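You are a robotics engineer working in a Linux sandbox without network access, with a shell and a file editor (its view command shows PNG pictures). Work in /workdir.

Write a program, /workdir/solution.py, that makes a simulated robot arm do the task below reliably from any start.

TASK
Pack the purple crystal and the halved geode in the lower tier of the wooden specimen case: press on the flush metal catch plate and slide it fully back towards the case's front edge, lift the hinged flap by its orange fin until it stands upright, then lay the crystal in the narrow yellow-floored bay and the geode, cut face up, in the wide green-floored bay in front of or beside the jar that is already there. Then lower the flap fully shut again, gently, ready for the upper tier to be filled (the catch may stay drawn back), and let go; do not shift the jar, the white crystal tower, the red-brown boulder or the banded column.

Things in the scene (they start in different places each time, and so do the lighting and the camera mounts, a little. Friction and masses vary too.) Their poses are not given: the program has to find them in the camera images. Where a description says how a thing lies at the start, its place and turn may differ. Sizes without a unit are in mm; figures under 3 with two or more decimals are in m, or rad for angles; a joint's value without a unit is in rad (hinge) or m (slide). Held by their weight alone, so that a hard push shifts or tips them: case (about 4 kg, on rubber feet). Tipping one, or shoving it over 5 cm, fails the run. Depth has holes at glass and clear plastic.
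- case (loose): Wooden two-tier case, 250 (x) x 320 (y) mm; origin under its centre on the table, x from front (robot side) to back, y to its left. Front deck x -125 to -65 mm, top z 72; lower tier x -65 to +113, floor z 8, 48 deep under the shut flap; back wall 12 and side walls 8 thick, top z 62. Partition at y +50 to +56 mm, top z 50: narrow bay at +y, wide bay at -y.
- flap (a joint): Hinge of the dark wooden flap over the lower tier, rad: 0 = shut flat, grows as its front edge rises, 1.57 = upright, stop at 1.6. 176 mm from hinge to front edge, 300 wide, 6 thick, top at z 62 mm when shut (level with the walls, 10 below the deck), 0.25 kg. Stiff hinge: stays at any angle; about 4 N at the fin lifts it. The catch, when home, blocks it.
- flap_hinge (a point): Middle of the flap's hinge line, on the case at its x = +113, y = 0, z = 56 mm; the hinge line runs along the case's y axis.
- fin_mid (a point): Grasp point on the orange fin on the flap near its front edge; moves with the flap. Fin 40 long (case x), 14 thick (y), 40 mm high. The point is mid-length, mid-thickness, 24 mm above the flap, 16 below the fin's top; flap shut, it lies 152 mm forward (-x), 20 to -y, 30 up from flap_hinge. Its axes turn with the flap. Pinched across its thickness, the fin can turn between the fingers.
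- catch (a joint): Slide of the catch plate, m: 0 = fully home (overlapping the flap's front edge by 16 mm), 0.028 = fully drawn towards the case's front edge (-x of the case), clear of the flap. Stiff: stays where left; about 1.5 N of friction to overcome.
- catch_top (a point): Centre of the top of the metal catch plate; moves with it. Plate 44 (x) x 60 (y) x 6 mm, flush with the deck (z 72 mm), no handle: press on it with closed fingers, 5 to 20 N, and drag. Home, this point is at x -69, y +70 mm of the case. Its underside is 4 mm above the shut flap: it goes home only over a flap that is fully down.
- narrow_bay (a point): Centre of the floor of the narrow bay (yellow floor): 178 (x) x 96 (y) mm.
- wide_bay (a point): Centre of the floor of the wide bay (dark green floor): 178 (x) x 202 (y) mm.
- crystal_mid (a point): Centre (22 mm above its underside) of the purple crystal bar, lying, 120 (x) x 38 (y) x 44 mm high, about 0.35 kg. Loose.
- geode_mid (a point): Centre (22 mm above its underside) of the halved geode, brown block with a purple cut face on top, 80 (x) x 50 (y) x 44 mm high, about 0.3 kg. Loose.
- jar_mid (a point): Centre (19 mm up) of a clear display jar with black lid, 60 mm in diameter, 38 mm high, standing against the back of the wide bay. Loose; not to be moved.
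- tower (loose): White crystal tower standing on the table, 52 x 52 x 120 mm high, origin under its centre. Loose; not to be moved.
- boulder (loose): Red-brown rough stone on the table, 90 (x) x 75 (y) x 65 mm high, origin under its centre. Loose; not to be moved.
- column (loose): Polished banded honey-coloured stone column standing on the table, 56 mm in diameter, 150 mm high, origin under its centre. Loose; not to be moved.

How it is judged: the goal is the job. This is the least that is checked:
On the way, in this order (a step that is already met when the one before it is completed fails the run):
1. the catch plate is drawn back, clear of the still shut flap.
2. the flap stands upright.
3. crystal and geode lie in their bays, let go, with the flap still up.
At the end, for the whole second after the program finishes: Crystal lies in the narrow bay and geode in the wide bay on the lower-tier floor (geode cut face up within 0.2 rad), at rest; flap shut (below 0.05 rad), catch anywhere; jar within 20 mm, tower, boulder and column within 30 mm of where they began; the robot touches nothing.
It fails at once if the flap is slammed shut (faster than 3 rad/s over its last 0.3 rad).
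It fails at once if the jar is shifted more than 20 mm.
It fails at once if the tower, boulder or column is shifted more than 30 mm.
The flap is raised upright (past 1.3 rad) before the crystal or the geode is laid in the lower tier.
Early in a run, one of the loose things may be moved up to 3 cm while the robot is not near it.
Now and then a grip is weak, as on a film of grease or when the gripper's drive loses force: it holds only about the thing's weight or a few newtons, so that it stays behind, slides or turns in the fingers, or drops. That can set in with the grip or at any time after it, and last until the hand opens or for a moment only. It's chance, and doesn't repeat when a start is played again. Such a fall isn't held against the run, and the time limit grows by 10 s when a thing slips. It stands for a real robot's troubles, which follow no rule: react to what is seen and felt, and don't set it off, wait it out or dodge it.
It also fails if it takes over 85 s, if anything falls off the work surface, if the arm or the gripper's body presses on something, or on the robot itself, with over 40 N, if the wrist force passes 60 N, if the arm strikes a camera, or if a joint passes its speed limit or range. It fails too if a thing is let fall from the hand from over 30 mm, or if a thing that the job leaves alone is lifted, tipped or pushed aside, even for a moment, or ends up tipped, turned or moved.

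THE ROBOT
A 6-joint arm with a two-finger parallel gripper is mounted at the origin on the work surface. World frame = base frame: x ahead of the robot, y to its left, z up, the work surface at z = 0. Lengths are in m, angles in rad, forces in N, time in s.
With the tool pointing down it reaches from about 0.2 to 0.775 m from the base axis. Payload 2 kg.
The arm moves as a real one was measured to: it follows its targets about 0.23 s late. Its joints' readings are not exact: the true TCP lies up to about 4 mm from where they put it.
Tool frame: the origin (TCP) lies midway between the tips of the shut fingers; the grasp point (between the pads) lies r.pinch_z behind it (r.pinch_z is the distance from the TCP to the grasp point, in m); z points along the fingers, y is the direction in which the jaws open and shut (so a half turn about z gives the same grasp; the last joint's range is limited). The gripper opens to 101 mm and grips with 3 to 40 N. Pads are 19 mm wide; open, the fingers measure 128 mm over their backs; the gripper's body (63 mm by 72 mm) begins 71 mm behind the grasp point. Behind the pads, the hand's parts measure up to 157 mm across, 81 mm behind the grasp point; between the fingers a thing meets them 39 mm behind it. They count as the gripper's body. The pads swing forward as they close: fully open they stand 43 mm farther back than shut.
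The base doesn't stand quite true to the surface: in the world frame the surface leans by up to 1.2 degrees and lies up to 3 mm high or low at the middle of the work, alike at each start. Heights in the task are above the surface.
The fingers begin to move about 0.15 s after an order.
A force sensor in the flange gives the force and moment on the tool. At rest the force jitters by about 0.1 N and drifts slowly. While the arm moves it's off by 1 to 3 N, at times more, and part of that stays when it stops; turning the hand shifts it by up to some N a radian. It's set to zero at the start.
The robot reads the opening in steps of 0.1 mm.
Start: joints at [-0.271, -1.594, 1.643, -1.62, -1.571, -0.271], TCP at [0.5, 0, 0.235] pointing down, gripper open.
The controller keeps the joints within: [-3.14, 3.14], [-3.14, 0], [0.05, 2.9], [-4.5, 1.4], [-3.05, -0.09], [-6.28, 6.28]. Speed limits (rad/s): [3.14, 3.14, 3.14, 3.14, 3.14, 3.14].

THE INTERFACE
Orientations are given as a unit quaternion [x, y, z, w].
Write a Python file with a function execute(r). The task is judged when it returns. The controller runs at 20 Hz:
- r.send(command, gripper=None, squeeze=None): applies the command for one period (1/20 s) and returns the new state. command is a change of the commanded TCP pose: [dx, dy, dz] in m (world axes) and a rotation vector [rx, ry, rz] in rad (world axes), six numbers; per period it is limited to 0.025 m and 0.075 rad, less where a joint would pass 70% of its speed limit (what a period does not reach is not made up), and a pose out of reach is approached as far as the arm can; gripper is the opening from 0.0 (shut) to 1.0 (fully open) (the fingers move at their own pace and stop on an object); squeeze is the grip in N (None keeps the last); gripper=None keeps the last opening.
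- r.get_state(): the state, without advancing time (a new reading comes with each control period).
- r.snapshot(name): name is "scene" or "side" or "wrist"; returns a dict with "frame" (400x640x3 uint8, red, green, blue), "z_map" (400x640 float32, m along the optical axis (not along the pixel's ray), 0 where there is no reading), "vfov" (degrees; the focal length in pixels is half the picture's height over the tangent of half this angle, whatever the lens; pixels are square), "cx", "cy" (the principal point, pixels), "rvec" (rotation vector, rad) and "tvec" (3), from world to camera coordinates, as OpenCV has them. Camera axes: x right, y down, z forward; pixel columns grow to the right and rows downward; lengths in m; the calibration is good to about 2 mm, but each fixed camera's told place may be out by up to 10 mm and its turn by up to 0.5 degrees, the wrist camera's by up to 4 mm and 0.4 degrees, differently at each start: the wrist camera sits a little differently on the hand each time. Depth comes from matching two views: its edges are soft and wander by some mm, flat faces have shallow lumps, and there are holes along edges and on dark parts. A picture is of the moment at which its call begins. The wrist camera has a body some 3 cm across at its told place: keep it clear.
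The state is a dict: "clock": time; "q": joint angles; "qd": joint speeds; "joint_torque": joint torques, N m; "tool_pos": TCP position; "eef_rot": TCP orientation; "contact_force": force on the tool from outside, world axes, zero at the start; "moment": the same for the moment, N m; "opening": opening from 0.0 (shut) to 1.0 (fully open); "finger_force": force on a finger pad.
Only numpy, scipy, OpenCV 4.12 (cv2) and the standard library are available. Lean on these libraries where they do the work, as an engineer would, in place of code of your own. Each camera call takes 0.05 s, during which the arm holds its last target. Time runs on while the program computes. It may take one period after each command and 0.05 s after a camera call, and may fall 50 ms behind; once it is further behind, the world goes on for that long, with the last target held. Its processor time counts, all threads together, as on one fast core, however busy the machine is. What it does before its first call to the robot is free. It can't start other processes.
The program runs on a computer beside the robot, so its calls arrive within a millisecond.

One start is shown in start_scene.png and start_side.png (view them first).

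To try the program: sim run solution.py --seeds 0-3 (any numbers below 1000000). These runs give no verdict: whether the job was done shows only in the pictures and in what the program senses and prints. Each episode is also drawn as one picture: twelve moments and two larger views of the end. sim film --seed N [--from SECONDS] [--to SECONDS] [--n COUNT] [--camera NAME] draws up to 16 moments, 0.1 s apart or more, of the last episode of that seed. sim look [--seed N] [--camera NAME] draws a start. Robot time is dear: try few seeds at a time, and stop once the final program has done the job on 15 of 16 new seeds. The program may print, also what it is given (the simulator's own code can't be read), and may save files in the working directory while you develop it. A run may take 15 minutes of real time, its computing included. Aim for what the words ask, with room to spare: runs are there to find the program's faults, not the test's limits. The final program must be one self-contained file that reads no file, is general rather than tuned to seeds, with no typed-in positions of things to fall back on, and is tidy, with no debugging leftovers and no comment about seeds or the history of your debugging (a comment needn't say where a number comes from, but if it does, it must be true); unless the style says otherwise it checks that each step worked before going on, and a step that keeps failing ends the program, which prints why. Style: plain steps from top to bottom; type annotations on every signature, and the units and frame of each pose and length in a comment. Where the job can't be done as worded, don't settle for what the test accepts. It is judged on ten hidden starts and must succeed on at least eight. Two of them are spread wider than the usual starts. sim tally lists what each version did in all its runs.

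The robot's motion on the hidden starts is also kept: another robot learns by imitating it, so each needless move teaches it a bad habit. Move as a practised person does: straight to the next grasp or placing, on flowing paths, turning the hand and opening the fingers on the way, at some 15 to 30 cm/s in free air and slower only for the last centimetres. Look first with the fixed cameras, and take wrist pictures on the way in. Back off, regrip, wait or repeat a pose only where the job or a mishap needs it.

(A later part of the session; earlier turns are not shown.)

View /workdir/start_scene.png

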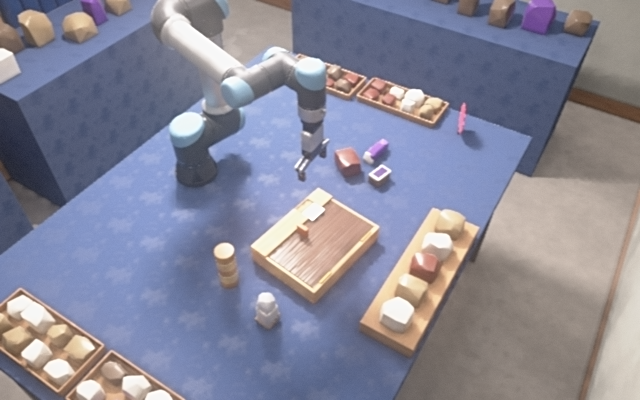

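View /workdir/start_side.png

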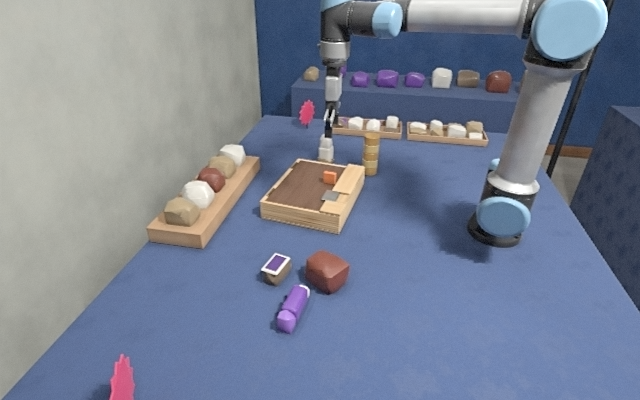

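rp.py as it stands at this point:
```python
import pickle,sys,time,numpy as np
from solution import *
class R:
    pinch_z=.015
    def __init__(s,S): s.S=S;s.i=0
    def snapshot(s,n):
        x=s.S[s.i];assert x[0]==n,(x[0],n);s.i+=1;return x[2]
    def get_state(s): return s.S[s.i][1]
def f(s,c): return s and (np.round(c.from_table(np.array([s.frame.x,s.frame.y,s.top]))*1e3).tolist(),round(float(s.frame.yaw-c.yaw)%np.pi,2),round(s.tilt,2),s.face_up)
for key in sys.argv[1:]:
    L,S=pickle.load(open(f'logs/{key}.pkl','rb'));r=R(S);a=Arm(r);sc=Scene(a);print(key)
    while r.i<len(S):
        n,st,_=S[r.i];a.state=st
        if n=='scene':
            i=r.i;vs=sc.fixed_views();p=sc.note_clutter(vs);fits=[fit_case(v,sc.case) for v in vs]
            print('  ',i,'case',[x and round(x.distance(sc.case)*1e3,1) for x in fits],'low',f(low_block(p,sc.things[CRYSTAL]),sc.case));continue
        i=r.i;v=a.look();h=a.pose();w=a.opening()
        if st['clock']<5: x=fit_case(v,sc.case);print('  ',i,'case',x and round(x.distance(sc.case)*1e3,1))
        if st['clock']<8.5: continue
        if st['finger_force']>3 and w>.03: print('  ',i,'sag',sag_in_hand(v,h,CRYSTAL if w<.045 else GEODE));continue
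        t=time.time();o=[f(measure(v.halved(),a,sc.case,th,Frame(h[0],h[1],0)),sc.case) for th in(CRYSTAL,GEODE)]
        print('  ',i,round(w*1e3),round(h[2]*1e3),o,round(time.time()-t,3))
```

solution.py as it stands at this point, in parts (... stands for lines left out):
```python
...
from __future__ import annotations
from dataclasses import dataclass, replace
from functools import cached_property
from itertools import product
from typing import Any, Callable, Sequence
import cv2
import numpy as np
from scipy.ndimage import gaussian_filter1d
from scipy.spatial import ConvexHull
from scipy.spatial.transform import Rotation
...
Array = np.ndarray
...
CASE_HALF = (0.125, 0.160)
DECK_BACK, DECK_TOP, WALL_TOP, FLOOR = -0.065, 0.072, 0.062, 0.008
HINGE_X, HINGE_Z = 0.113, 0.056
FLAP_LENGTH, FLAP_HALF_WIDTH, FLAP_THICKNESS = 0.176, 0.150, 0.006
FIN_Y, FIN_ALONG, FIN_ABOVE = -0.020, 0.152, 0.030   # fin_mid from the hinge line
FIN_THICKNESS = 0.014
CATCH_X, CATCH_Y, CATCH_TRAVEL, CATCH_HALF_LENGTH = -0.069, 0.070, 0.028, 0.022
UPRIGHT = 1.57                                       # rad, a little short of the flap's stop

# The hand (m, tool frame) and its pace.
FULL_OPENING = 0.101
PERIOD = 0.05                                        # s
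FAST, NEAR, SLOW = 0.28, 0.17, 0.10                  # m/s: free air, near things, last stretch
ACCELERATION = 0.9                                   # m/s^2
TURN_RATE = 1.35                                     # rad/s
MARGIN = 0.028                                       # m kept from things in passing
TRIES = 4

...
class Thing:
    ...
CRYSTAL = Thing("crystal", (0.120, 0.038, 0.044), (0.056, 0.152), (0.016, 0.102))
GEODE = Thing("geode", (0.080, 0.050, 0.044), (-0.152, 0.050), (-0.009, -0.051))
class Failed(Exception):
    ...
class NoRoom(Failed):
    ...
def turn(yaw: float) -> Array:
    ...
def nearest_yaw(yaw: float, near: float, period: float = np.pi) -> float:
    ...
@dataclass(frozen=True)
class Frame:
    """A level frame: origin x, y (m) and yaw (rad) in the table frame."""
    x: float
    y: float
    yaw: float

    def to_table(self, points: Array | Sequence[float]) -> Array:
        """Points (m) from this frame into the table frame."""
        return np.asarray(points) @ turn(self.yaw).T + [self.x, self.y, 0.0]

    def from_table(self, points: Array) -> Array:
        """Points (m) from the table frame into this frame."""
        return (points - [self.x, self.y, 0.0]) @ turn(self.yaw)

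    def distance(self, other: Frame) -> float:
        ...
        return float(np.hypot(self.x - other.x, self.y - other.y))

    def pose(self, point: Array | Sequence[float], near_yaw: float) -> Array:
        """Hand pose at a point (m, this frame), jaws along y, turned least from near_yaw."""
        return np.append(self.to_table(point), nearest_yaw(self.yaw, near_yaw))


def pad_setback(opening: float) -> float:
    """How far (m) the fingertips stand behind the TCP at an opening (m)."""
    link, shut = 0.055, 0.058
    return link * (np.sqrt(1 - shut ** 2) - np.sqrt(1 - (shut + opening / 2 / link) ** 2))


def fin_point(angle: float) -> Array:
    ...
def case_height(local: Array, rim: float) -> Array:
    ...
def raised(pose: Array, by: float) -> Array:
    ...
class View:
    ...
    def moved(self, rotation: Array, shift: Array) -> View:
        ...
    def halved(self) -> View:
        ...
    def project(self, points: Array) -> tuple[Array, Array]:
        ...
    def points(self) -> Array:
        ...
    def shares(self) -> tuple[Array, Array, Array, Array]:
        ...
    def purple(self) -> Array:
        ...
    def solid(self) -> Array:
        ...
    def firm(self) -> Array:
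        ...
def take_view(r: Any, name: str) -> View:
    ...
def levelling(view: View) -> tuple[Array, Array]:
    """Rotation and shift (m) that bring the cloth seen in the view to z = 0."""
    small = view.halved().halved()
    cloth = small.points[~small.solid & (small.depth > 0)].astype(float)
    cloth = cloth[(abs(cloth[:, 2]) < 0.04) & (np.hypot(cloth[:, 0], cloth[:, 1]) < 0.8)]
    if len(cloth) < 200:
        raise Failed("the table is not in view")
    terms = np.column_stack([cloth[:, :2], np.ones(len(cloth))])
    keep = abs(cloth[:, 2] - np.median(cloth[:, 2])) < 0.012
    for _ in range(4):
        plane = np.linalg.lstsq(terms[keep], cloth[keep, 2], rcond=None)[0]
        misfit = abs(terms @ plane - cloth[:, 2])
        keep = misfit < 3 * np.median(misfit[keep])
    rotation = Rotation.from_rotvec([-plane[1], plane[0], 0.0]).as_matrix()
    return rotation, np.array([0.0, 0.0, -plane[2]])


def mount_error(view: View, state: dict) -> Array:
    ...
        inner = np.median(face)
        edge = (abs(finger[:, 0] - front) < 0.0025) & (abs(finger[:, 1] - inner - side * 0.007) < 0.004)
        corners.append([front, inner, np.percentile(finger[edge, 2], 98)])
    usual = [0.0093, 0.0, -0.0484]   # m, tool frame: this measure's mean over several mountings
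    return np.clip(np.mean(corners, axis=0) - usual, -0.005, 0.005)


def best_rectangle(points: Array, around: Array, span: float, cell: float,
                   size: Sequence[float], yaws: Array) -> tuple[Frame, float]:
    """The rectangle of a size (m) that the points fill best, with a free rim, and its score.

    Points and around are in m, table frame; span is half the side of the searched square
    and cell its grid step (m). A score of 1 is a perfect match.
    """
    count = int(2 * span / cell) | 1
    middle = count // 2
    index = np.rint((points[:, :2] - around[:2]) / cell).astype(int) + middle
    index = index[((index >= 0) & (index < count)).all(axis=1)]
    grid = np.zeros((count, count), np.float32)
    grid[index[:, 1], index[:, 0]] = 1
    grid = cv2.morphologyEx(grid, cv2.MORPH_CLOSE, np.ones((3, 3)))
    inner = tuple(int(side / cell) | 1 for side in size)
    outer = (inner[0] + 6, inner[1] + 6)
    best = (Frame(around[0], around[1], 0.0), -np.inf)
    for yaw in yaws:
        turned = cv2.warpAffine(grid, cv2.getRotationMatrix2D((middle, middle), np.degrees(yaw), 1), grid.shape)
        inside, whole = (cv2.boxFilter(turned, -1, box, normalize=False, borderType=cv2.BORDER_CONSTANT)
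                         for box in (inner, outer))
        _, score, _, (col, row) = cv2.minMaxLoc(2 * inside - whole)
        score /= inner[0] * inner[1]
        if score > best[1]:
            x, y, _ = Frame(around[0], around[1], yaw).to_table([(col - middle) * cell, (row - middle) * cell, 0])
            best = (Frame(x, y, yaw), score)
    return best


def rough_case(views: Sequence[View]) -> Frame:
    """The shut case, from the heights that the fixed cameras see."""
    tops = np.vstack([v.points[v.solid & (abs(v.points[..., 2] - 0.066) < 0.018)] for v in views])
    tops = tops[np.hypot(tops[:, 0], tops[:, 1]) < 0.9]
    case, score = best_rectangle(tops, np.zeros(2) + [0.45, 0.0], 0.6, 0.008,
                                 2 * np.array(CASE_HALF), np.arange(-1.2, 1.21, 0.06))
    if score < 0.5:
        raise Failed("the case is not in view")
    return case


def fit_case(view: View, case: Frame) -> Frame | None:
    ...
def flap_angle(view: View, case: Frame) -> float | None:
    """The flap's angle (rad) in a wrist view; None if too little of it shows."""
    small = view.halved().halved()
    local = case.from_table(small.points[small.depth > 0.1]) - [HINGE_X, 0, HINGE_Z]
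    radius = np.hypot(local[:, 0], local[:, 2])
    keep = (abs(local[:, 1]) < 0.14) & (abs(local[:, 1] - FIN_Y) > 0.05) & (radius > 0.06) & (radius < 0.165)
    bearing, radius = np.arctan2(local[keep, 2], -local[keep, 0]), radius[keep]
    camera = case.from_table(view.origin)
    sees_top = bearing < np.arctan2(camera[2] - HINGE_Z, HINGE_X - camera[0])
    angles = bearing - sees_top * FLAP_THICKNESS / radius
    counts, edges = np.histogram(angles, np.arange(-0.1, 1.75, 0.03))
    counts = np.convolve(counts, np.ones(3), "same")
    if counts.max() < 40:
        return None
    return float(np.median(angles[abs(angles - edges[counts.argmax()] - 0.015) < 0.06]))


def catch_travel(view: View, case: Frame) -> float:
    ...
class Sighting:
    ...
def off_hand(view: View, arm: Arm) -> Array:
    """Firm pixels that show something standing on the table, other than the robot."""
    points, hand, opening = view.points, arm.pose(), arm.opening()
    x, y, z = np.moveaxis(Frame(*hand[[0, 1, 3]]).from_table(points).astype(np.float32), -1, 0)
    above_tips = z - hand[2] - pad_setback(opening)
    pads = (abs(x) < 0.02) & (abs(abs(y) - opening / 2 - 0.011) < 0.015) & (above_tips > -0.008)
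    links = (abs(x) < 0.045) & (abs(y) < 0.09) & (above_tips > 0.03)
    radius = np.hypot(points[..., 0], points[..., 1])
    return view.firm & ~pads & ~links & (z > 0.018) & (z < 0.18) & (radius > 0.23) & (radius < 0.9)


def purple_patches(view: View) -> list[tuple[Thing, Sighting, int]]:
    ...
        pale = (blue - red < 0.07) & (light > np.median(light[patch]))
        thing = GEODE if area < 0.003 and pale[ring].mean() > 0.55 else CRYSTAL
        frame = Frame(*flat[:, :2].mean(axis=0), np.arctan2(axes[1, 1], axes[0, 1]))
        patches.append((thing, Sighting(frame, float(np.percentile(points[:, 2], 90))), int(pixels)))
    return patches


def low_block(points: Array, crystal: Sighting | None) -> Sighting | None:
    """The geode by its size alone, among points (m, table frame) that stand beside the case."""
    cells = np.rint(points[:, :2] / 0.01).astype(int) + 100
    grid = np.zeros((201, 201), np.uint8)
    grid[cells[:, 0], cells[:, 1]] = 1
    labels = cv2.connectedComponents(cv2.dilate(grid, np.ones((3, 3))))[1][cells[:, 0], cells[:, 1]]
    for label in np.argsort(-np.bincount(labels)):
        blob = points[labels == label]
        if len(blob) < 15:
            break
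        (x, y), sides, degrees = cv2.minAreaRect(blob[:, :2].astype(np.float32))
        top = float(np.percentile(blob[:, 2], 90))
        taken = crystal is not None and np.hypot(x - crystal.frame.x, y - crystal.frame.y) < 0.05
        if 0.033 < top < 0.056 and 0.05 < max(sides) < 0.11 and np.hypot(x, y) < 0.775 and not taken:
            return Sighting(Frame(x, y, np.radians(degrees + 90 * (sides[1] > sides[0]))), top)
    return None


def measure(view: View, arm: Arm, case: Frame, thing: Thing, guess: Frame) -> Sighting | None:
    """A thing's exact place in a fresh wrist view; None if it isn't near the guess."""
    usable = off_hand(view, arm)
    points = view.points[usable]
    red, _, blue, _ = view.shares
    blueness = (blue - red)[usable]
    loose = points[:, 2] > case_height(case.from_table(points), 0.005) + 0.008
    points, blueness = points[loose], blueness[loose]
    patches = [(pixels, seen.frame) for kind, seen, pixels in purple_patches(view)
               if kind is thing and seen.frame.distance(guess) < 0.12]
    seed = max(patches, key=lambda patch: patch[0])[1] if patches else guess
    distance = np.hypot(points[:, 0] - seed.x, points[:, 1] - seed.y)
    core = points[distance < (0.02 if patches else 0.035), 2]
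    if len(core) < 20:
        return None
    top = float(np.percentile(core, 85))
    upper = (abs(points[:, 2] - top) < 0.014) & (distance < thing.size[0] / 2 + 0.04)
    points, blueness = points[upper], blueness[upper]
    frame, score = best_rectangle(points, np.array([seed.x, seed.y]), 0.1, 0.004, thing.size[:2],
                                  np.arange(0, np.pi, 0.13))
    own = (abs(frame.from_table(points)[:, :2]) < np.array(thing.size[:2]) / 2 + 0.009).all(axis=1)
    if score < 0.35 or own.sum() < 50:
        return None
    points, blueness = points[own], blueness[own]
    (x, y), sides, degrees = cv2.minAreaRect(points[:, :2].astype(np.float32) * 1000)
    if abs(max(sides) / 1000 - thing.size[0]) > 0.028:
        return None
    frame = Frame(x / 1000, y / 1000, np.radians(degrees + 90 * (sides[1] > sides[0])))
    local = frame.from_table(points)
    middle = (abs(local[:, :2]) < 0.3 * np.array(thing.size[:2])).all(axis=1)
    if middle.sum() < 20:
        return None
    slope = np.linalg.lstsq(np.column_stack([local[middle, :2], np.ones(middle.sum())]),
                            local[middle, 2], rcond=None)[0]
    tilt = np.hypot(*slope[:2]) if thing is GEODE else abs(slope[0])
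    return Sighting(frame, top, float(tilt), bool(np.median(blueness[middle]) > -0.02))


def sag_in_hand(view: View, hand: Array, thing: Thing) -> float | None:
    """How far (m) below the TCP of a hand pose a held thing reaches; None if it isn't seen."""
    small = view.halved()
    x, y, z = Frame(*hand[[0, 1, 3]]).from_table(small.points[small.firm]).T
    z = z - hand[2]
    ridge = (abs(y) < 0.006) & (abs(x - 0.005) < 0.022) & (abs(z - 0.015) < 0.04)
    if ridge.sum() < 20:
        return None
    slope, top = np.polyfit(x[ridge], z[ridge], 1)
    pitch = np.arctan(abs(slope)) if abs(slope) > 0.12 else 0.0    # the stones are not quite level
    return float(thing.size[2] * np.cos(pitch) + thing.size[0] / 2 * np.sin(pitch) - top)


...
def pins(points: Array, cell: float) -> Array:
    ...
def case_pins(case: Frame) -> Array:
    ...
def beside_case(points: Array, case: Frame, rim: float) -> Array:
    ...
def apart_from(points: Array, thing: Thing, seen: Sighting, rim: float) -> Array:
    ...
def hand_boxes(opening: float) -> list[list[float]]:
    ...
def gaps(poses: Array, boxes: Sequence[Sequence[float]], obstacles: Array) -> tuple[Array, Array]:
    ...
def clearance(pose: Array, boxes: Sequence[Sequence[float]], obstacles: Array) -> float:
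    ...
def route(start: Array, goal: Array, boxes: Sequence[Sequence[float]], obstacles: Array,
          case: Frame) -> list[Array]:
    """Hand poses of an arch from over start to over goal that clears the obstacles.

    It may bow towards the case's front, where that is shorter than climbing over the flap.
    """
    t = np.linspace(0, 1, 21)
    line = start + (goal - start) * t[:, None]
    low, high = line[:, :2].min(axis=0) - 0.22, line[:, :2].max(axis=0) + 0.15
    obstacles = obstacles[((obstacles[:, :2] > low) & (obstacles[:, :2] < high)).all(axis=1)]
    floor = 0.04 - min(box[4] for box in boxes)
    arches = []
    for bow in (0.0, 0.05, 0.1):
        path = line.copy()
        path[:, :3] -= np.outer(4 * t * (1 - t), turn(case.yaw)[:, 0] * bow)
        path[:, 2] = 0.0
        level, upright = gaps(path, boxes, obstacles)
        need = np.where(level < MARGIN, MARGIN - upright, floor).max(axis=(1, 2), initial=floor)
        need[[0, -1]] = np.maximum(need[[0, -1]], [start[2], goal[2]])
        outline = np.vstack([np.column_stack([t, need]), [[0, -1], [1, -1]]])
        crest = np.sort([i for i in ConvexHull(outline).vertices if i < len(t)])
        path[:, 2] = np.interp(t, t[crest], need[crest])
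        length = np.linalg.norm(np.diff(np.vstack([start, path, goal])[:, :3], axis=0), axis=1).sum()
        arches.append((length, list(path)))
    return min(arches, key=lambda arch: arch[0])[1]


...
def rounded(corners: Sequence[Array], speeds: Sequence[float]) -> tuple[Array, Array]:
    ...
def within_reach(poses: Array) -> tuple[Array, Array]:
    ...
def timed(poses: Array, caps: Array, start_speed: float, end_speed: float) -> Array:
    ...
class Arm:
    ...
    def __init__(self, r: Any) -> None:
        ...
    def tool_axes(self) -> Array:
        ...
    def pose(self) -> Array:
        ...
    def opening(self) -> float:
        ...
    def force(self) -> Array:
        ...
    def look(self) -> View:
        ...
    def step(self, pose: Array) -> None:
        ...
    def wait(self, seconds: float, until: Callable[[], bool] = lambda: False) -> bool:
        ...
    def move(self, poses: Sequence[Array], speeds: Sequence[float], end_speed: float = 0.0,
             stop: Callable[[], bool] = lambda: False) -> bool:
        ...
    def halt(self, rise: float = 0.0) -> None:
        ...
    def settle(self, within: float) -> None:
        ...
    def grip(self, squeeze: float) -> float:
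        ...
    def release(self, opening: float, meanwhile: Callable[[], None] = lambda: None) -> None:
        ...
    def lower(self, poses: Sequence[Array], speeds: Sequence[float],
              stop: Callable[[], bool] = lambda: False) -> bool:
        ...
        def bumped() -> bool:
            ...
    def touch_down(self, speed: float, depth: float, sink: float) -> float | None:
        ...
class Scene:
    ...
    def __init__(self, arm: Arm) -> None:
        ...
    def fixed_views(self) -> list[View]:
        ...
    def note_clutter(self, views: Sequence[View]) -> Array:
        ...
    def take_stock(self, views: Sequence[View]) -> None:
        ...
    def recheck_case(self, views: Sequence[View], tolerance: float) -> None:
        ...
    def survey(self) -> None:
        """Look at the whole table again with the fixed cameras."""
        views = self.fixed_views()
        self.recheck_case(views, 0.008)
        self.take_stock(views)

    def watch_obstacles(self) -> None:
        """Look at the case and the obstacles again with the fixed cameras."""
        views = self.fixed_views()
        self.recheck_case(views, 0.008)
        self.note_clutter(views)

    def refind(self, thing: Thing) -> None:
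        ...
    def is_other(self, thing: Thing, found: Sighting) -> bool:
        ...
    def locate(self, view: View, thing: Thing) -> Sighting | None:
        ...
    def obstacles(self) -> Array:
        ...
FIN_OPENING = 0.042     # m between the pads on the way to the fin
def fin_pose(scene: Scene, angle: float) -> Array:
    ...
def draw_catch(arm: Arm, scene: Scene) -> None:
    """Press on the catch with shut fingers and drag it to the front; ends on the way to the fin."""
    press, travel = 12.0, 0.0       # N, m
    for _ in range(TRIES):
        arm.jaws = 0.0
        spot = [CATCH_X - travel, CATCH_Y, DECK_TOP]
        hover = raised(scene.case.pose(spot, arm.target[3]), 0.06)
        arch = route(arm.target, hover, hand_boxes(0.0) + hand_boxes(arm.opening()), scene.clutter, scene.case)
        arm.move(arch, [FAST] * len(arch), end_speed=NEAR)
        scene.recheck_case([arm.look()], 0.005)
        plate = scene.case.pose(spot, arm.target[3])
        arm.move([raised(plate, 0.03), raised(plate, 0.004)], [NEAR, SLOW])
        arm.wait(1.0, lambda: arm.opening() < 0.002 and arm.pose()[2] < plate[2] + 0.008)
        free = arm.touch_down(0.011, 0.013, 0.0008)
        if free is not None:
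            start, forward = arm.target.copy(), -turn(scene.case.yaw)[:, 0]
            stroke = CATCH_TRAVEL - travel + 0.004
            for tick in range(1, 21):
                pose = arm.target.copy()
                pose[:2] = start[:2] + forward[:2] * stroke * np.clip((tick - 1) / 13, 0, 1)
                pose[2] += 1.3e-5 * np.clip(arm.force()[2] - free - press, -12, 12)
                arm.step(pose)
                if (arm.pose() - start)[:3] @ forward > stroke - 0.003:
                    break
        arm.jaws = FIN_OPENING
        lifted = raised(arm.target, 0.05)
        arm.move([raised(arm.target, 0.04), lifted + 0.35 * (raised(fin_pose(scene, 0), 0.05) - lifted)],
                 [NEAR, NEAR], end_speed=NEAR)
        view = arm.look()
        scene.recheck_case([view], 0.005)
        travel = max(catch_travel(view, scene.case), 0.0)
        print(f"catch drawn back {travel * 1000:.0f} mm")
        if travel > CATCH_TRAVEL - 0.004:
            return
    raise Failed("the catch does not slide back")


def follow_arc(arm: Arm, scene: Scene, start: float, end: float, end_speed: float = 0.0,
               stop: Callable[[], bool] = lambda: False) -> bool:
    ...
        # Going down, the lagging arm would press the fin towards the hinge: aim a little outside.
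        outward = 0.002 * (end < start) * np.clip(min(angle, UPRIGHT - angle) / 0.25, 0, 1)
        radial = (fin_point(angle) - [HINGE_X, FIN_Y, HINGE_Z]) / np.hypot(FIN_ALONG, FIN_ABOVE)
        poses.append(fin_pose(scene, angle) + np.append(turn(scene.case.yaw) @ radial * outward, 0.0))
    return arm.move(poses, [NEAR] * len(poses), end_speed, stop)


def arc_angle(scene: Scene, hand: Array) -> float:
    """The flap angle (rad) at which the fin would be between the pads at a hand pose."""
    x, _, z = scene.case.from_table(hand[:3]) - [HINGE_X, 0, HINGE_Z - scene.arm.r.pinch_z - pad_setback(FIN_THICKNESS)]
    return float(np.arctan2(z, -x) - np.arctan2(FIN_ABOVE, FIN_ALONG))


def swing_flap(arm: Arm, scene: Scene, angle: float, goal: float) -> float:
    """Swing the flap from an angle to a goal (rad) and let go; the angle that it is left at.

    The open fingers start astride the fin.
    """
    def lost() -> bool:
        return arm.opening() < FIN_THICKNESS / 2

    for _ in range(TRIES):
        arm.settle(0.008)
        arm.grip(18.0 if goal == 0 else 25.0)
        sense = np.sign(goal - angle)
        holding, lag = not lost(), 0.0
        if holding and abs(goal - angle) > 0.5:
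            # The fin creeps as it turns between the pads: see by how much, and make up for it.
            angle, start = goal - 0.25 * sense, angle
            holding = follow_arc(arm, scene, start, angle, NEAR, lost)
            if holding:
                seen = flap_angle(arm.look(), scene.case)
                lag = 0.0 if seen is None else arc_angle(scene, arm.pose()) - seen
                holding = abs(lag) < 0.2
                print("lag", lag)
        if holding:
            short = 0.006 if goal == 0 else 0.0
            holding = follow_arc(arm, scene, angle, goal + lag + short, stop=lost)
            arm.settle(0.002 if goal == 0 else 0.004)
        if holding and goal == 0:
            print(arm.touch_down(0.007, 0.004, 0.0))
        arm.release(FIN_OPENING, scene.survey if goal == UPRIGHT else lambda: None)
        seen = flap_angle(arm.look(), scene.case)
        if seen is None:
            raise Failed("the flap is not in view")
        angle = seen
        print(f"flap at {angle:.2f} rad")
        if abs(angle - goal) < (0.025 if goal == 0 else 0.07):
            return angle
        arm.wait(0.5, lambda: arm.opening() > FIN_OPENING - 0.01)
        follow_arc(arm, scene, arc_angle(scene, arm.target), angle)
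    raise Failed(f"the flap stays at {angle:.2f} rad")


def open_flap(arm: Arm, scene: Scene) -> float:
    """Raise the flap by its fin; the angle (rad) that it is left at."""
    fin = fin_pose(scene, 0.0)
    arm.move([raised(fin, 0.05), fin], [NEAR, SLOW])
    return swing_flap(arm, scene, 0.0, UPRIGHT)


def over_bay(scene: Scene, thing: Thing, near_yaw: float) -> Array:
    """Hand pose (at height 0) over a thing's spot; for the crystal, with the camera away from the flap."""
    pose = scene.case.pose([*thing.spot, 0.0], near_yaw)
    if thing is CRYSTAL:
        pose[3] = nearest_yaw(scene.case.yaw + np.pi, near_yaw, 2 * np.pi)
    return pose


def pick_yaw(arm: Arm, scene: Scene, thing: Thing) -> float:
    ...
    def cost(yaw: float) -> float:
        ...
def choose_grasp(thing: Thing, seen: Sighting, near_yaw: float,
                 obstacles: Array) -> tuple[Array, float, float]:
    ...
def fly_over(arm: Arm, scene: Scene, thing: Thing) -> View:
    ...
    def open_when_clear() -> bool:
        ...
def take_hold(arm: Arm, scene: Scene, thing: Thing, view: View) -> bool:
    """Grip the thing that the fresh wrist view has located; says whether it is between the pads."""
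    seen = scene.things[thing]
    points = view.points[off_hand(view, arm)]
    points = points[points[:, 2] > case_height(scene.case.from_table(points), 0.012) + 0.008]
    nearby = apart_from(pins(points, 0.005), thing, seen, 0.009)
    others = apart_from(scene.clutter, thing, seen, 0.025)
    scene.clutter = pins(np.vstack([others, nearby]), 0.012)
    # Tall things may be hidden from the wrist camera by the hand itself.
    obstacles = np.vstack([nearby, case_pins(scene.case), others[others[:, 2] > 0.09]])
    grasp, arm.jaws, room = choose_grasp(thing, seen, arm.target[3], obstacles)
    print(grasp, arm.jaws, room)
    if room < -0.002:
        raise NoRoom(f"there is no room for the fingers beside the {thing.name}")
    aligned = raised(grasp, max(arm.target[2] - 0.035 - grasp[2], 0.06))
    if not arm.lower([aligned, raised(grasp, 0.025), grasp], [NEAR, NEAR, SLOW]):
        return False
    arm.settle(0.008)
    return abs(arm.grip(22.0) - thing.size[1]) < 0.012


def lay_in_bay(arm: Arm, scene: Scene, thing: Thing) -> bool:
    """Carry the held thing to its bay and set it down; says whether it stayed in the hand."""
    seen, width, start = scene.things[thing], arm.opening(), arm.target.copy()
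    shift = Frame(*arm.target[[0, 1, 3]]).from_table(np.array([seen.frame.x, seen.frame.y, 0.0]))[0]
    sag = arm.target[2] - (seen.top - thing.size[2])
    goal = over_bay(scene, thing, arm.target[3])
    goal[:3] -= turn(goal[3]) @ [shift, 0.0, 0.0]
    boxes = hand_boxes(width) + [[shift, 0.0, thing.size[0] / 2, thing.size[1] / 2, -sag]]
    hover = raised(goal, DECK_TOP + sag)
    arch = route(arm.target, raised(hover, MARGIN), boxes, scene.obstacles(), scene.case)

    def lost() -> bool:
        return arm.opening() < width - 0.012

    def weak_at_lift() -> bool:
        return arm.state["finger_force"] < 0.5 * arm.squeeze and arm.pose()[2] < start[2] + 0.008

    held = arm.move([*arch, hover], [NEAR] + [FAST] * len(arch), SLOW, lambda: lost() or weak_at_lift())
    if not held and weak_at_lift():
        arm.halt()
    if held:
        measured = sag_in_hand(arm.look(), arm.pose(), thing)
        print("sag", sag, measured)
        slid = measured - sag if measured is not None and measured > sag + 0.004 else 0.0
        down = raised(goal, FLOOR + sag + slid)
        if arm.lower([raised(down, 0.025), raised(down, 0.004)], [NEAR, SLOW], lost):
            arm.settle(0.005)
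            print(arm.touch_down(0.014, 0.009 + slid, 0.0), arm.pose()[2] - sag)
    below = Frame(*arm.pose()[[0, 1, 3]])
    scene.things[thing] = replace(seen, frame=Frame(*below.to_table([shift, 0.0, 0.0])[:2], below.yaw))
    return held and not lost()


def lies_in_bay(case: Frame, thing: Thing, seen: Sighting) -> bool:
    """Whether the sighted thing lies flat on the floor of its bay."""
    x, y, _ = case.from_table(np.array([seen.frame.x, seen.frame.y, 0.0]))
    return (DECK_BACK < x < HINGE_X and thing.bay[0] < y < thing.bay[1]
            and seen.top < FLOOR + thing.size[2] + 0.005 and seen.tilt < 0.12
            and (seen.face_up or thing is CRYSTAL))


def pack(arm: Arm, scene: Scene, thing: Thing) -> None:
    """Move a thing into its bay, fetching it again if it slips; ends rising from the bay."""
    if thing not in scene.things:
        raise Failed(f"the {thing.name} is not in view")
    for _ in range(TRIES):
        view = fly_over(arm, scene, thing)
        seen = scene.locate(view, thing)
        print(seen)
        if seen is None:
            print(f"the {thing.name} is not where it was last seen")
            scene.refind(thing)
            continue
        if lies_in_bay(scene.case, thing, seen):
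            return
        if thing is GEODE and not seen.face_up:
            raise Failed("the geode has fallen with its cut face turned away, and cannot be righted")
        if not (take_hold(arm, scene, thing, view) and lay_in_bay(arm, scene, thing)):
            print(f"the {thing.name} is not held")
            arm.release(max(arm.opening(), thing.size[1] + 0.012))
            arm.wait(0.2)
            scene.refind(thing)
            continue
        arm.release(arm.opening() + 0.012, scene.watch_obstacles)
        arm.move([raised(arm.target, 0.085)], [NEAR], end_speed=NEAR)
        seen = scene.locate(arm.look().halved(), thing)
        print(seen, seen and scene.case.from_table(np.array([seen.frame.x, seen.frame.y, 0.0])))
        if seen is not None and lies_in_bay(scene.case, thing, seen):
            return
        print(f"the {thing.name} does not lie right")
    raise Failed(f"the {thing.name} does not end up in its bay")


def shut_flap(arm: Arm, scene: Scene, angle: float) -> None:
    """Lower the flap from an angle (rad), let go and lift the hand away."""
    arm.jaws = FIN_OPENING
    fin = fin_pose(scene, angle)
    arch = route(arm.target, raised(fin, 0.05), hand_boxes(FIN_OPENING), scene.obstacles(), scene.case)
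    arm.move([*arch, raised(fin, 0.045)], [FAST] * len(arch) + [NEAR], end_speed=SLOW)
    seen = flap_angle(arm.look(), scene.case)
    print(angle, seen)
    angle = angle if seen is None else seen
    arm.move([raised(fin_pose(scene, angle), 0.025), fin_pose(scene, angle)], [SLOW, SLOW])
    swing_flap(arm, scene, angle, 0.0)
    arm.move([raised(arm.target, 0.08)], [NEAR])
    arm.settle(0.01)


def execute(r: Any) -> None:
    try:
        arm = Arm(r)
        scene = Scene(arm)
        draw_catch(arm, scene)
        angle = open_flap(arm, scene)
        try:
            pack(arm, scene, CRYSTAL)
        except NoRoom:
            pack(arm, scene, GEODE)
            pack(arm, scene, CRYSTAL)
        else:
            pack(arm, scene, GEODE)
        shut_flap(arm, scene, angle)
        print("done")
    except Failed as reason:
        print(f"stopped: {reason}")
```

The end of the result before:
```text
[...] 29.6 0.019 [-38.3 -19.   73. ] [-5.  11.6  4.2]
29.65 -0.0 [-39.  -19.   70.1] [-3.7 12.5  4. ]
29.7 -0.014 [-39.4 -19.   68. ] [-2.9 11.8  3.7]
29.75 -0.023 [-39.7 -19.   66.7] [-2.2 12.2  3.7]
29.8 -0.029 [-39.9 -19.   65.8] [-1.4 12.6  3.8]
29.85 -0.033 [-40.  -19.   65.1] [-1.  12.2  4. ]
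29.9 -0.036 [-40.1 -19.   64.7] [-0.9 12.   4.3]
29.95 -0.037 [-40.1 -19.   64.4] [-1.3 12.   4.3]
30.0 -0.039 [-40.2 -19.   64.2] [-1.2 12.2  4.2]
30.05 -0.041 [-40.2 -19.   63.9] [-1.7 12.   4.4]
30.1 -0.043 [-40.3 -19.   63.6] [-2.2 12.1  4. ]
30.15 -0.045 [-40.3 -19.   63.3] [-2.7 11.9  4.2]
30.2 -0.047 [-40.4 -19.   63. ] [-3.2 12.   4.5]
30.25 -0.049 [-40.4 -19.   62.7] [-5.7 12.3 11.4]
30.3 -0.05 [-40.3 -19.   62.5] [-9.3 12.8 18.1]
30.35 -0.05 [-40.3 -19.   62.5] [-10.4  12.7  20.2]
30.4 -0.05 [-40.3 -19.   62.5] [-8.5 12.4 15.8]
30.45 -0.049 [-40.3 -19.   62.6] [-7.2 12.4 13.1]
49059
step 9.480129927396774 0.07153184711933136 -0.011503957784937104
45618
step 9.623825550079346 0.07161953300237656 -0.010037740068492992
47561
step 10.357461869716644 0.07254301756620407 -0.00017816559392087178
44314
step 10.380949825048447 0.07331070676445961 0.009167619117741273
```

```bash
cd /workdir; python3 - <<'E'
s=open('solution.py').read()
def rep(a,b):
    global s
    assert s.count(a)==1,(s.count(a),a)
    s=s.replace(a,b)
def cut(a,b,new):
    global s
    i=s.index(a);j=s.index(b,i) if b else len(s);s=s[:i]+new+s[j:]
cut("def measure(","def sag_in_hand",'''def upper_plane(local: Array, half_length: float, half_width: float) -> Array | None:
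    """Slopes along x and y, and height (m), of the points (m) in a rectangle about their origin."""
    inside = local[(abs(local[:, 0]) < half_length) & (abs(local[:, 1]) < half_width)]
    if len(inside) < 20:
        return None
    return np.linalg.lstsq(np.column_stack([inside[:, :2], np.ones(len(inside))]), inside[:, 2], rcond=None)[0]


def measure(view: View, arm: Arm, case: Frame, thing: Thing, guess: Frame) -> Sighting | None:
    """A thing's exact place in a fresh wrist view; None if it isn't near the guess."""
    length, width, _ = thing.size
    usable = off_hand(view, arm)
    red, _, blue, _ = view.shares
    points, blueness = view.points[usable], (blue - red)[usable]
    loose = points[:, 2] > case_height(case.from_table(points), 0.005) + 0.008
    points, blueness = points[loose], blueness[loose]

    # Start from its purple if that shows, and take the points near its upper side.
    patches = [(pixels, seen.frame) for kind, seen, pixels in purple_patches(view)
               if kind is thing and seen.frame.distance(guess) < 0.12]
    seed = max(patches, key=lambda patch: patch[0])[1] if patches else guess
    local = seed.from_table(points)
    plane = upper_plane(local, 0.025, 0.008) if patches else None
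    slopes = np.zeros(2) if plane is None else plane[:2] * (abs(plane[:2]) > 0.15)
    heights, distance = local[:, 2] - local[:, :2] @ slopes, np.hypot(local[:, 0], local[:, 1])
    core = heights[distance < (0.02 if patches else 0.035)]
    if len(core) < 20:
        return None
    top = np.percentile(core, 85)
    upper = (abs(heights - top) < 0.014) & (distance < length / 2 + 0.04)
    points, blueness = points[upper], blueness[upper]

    # A rectangle of its size parts it from its neighbours; its outline then gives the pose.
    frame, score = best_rectangle(points, (seed.x, seed.y), 0.1, 0.004, (length, width), np.arange(0, np.pi, 0.13))
    own = (abs(frame.from_table(points)[:, :2]) < [length / 2 + 0.009, width / 2 + 0.009]).all(axis=1)
    if score < 0.35 or own.sum() < 50:
        return None
    points, blueness = points[own], blueness[own]
    frame, extent = outline_of(points)
    local = frame.from_table(points)
    plane = upper_plane(local, 0.3 * length, 0.3 * width)
    if plane is None or abs(extent - length) > 0.028:
        return None
    top += seed.from_table(frame.origin())[:2] @ slopes
    tilt = np.hypot(*plane[:2]) if thing is GEODE else abs(plane[0])
    middle = (abs(local[:, :2]) < [0.3 * length, 0.3 * width]).all(axis=1)
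    return Sighting(frame, float(top), float(np.arctan(tilt)), bool(np.median(blueness[middle]) > -0.02))


''')
rep('''def low_block(''','''def outline_of(points: Array) -> tuple[Frame, float]:
    """The least rectangle around points (m, table frame), x along its length, and that length (m)."""
    (x, y), sides, degrees = cv2.minAreaRect(points[:, :2].astype(np.float32) * 1000)
    return Frame(x / 1000, y / 1000, np.radians(degrees + 90 * (sides[1] > sides[0]))), max(sides) / 1000


def low_block(''')
cut("        (x, y), sides, degrees = cv2.minAreaRect(blob","    return None\n\n\ndef upper_plane",'''        frame, extent = outline_of(blob)
        top = float(np.percentile(blob[:, 2], 90))
        taken = crystal is not None and frame.distance(crystal.frame) < 0.05
        if 0.033 < top < 0.056 and 0.05 < extent < 0.11 and np.hypot(frame.x, frame.y) < REACH and not taken:
            return Sighting(frame, top)
''')
rep("PERIOD = 0.05 ","REACH = 0.775                                        # m from the base axis\nPERIOD = 0.05 ")
rep("def best_rectangle(points: Array, around: Array,","def best_rectangle(points: Array, around: tuple[float, float],")
rep("around[:2]) / cell","around) / cell")
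rep("(Frame(around[0], around[1], 0.0), -np.inf)","(Frame(*around, 0.0), -np.inf)")
rep("Frame(around[0], around[1], yaw)","Frame(*around, yaw)")
rep("np.zeros(2) + [0.45, 0.0], 0.6,","(REACH / 2, 0.0), 0.6,")
rep('''    def to_table(''','''    def origin(self) -> Array:
        """The origin (m, table frame)."""
        return np.array([self.x, self.y, 0.0])

    def to_table(''')
rep("@ turn(self.yaw).T + [self.x, self.y, 0.0]","@ turn(self.yaw).T + self.origin()")
rep("(points - [self.x, self.y, 0.0]) @","(points - self.origin()) @")
rep('''def pad_setback(''','''def under(hand: Array) -> Frame:
    """The frame on the table under a hand pose, x towards the wrist camera."""
    return Frame(hand[0], hand[1], hand[3])


def pad_setback(''')
s=s.replace("Frame(*hand[[0, 1, 3]])","under(hand)")
rep("floor = 0.04 - min","floor = 0.055 - min")
rep('''        views = self.fixed_views()
        self.note_clutter(views)
        last =''','''        views = self.fixed_views()
        last =''')
rep("arm.pose()[2] < plate[2] + 0.008)","arm.pose()[2] < plate[2] + 0.0065)")
rep("arm.touch_down(0.011, 0.013, 0.0008)","arm.touch_down(0.009, 0.012, 0.0007)")
rep('''        print(f"catch drawn back {travel * 1000:.0f} mm")
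''','''        print(f"the catch is drawn back by {travel * 1000:.0f} mm")
''')
cut("def arc_angle(","def open_flap",'''def arc_angle(scene: Scene, hand: Array) -> float:
    """The flap angle (rad) at which the fin would be between the pads at a hand pose."""
    pinch = hand[:3] + [0.0, 0.0, scene.arm.r.pinch_z + pad_setback(FIN_THICKNESS)]
    x, _, z = scene.case.from_table(pinch) - [HINGE_X, 0.0, HINGE_Z]
    return float(np.arctan2(z, -x) - np.arctan2(FIN_ABOVE, FIN_ALONG))


def draw_fin(arm: Arm, scene: Scene, angle: float, goal: float) -> None:
    """Take the pinched fin from one flap angle to another (rad); gives up if it slips away."""
    def lost() -> bool:
        return arm.opening() < FIN_THICKNESS / 2

    creep = 0.0
    if abs(goal - angle) > 0.5:
        # The fin creeps as it turns between the pads: see by how much, and make up for it.
        start, angle = angle, goal - 0.25 * np.sign(goal - angle)
        if not follow_arc(arm, scene, start, angle, NEAR, lost):
            return
        seen = flap_angle(arm.look(), scene.case)
        creep = 0.0 if seen is None else arc_angle(scene, arm.pose()) - seen
        if abs(creep) > 0.2:
            return
    if goal == SHUT:
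        # Stop with the fingertips still above the flap, and feel for its rest.
        if follow_arc(arm, scene, angle, max(creep, -0.043), stop=lost):
            arm.settle(0.0015)
            arm.touch_down(0.008, 0.009, 0.0)
    elif follow_arc(arm, scene, angle, goal + creep + 0.015, stop=lost):
        arm.settle(0.004)


def swing_flap(arm: Arm, scene: Scene, angle: float, goal: float) -> float:
    """Swing the flap from an angle to a goal (rad) and let go; the angle that it is left at.

    The open fingers start astride the fin, and end so.
    """
    for _ in range(TRIES):
        arm.settle(0.008)
        if arm.grip(18.0 if goal == SHUT else 25.0) > FIN_THICKNESS / 2:
            draw_fin(arm, scene, angle, goal)
        arm.release(FIN_OPENING, scene.survey if goal == UPRIGHT else lambda: None)
        angle = flap_angle(arm.look(), scene.case)
        if angle is None:
            raise Failed("the flap is not in view")
        print(f"the flap is at {angle:.2f} rad")
        if abs(angle - goal) < (0.025 if goal == SHUT else 0.08):
            return angle
        arm.wait(0.5, lambda: arm.opening() > FIN_OPENING - 0.01)
        follow_arc(arm, scene, arc_angle(scene, arm.target), angle)
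    raise Failed(f"the flap stays at {angle:.2f} rad")


''')
rep("UPRIGHT = 1.57                                       # rad, a little short of the flap's stop","SHUT, UPRIGHT = 0.0, 1.57                            # rad, of the flap")
rep('''    fin = fin_pose(scene, 0.0)
''','''    fin = fin_pose(scene, SHUT)
''')
rep("swing_flap(arm, scene, 0.0, UPRIGHT)","swing_flap(arm, scene, SHUT, UPRIGHT)")
rep("swing_flap(arm, scene, angle, 0.0)","swing_flap(arm, scene, angle, SHUT)")
rep("fin_pose(scene, 0), 0.05","fin_pose(scene, SHUT), 0.05")
rep("    pose = scene.case.pose([*thing.spot, 0.0], near_yaw)\n","    near_yaw = np.clip(near_yaw, -np.pi, np.pi)     # keeps the last joint well within its range\n    pose = scene.case.pose([*thing.spot, 0.0], near_yaw)\n")
cut("def lay_in_bay","def lies_in_bay",'''def lay_in_bay(arm: Arm, scene: Scene, thing: Thing) -> bool:
    """Carry the gripped thing to its bay and set it down; says whether it stayed in the hand."""
    seen, width, start = scene.things[thing], arm.opening(), arm.target.copy()
    length, _, height = thing.size
    shift = under(start).from_table(seen.frame.origin())[0]     # m, of its centre along the tool's x
    sag = start[2] - (seen.top - height)                        # m, of its underside below the TCP
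    goal = over_bay(scene, thing, start[3])
    goal[:3] -= turn(goal[3]) @ [shift, 0.0, 0.0]
    load = [shift, 0.0, length / 2, width / 2, -sag - length / 2 * np.sin(seen.tilt)]
    arch = route(start, raised(goal, DECK_TOP + sag + MARGIN), hand_boxes(width) + [load],
                 scene.obstacles(), scene.case)

    def lost() -> bool:
        return arm.opening() < width - 0.012

    def weak_at_lift() -> bool:
        return arm.state["finger_force"] < 0.5 * arm.squeeze and arm.pose()[2] < start[2] + 0.008

    held = arm.move([*arch, raised(arch[-1], -0.025)], [NEAR] + [FAST] * len(arch), SLOW,
                    lambda: lost() or weak_at_lift())
    if held:
        # If it has slid or turned in the fingers, it will meet the floor sooner.
        seen_sag = sag_in_hand(arm.look().halved(), arm.pose(), thing) or sag
        down = raised(goal, FLOOR + (seen_sag if seen_sag > sag + 0.006 else sag))
        arm.lower([raised(down, 0.025), raised(down, 0.004)], [NEAR, SLOW], lost)
        held = not lost()
    elif weak_at_lift():
        arm.halt()
    if held:
        arm.settle(0.004)
        arm.touch_down(0.012, arm.target[2] - FLOOR - sag + 0.007, 0.0)
    below = under(arm.pose())
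    scene.things[thing] = replace(seen, frame=Frame(*below.to_table([shift, 0.0, 0.0])[:2], below.yaw))
    return held


''')
rep('''seen."""
    small = view.halved()
    x, y, z = under(hand).from_table(small.points[small.firm]).T''','''seen."""
    x, y, z = under(hand).from_table(view.points[view.firm]).T''')
rep("case.from_table(np.array([seen.frame.x, seen.frame.y, 0.0]))\n    return","case.from_table(seen.frame.origin())\n    return")
import re
for l in ["    print(grasp, arm.jaws, room)\n","        print(seen)\n","    print(angle, seen)\n","        print(seen, seen and scene.case.from_table(np.array([seen.frame.x, seen.frame.y, 0.0])))\n"]: rep(l,"")
rep('print("done")','print("both things are packed and the flap is shut")')
open('solution.py','w').write(s)

s=open('log.py').read()
s+='''
def _spy(name,fmt,owner=None):
    f=getattr(owner,name) if owner else globals()[name]
    def g(*a,**k):
        o=f(*a,**k);print('  .',name,fmt(a,o));return o
    setattr(owner,name,g) if owner else globals().__setitem__(name,g)
_spy('measure',lambda a,o:(a[3].name,o and (np.round(a[2].from_table(o.frame.origin())[:2]*1e3).tolist(),round(float(o.frame.yaw-a[2].yaw)%np.pi,2),round(o.top*1e3),round(o.tilt,2),o.face_up)))
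_spy('choose_grasp',lambda a,o:(round(o[1],3),round(o[2],4)))
_spy('touch_down',lambda a,o:(o is not None,round(float(a[0].pose()[2])*1e3,1)),Arm)
'''
open('log.py','w').write(s)
E
python3 rp.py 44101 45606 | cut -c1-150; awk 'length>115{print FILENAME": "FNR": "length}' solution.py; wc -l solution.py
```

```text
44101
   3 case 0.4
   4 case 1.6
   6 case [0.7, 0.4] low ([-83.0, 313.0, 43.0], 1.86, 0.0, True)
   9 64 158 [([57.0, 480.0, 45.0], 1.76, 0.02, True), ([59.0, 472.0, 44.0], 1.76, 0.01, True)] 0.015
   10 case [0.4, 1.3] low ([-78.0, 319.0, 42.0], 1.89, 0.0, True)
   12 55 132 [([56.0, 483.0, 45.0], 1.78, 0.03, True), ([57.0, 475.0, 44.0], 1.78, 0.02, True)] 0.015
   13 sag 0.01098777215126455
   14 case [0.4, 0.3] low ([-84.0, 315.0, 44.0], 1.58, 0.0, True)
   16 50 66 [([15.0, 103.0, 51.0], 0.01, 0.02, True), ([5.0, 102.0, 51.0], 3.11, 0.01, True)] 0.018
   17 76 143 [None, ([-83.0, 315.0, 45.0], 1.67, 0.0, True)] 0.014
   18 sag 0.00822021906290938
   19 case [0.4, 0.1] low None
   21 62 63 [([26.0, -56.0, 51.0], 2.89, 0.11, True), ([-10.0, -53.0, 51.0], 3.07, 0.0, True)] 0.019
   22 42 249 [None, None] 0.012
   23 14 138 [([6.0, -57.0, 131.0], 1.48, 0.06, False), ([-0.0, -57.0, 131.0], 1.54, 0.55, False)] 0.021
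   24 19 61 [([-2.0, 47.0, 67.0], 2.78, 0.0, False), ([-20.0, 27.0, 67.0], 2.78, 0.01, False)] 0.023
45606
   3 case 0.1
   4 case 1.1
   6 case [0.9, 0.9] low ([-31.0, 280.0, 49.0], 1.9, 0.0, True)
   9 64 154 [([-170.0, 246.0, 44.0], 0.07, 0.03, True), ([-161.0, 247.0, 44.0], 0.06, 0.05, True)] 0.016
   10 sag 0.01091076925634462
   11 case [0.6, 1.0] low ([-28.0, 280.0, 46.0], 2.04, 0.0, True)
   13 50 54 [([16.0, 103.0, 51.0], 3.14, 0.04, True), ([24.0, 103.0, 51.0], 3.14, 0.03, True)] 0.022
   14 64 145 [([14.0, 102.0, 51.0], 0.0, 0.03, True), ([8.0, 102.0, 51.0], 0.0, 0.07, True)] 0.016
   15 sag 0.01817429074138451
   16 case [0.6, 0.6] low ([-30.0, 282.0, 45.0], 1.96, 0.0, True)
   18 49 61 [([19.0, 102.0, 51.0], 0.05, 0.04, True), ([9.0, 102.0, 51.0], 0.05, 0.07, True)] 0.021
   19 76 144 [None, ([-31.0, 274.0, 43.0], 1.91, 0.02, True)] 0.015
   20 sag 0.00811522369691852
   21 case [0.3, 1.2] low None
   23 62 52 [([10.0, -49.0, 52.0], 0.06, 0.01, True), ([-8.0, -50.0, 52.0], 0.06, 0.01, True)] 0.026
   24 76 127 [None, ([-6.0, -51.0, 52.0], 0.06, 0.0, True)] 0.019
   25 sag 0.007838073785629361
   26 case [0.3, 1.2] low None
   28 62 52 [([9.0, -51.0, 52.0], 0.01, 0.01, True), ([-12.0, -52.0, 52.0], 3.08, 0.01, True)] 0.024
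   29 76 144 [([-613.0, 730.0, 58.0], 0.04, 0.12, False), None] 0.014
1138 solution.py
```

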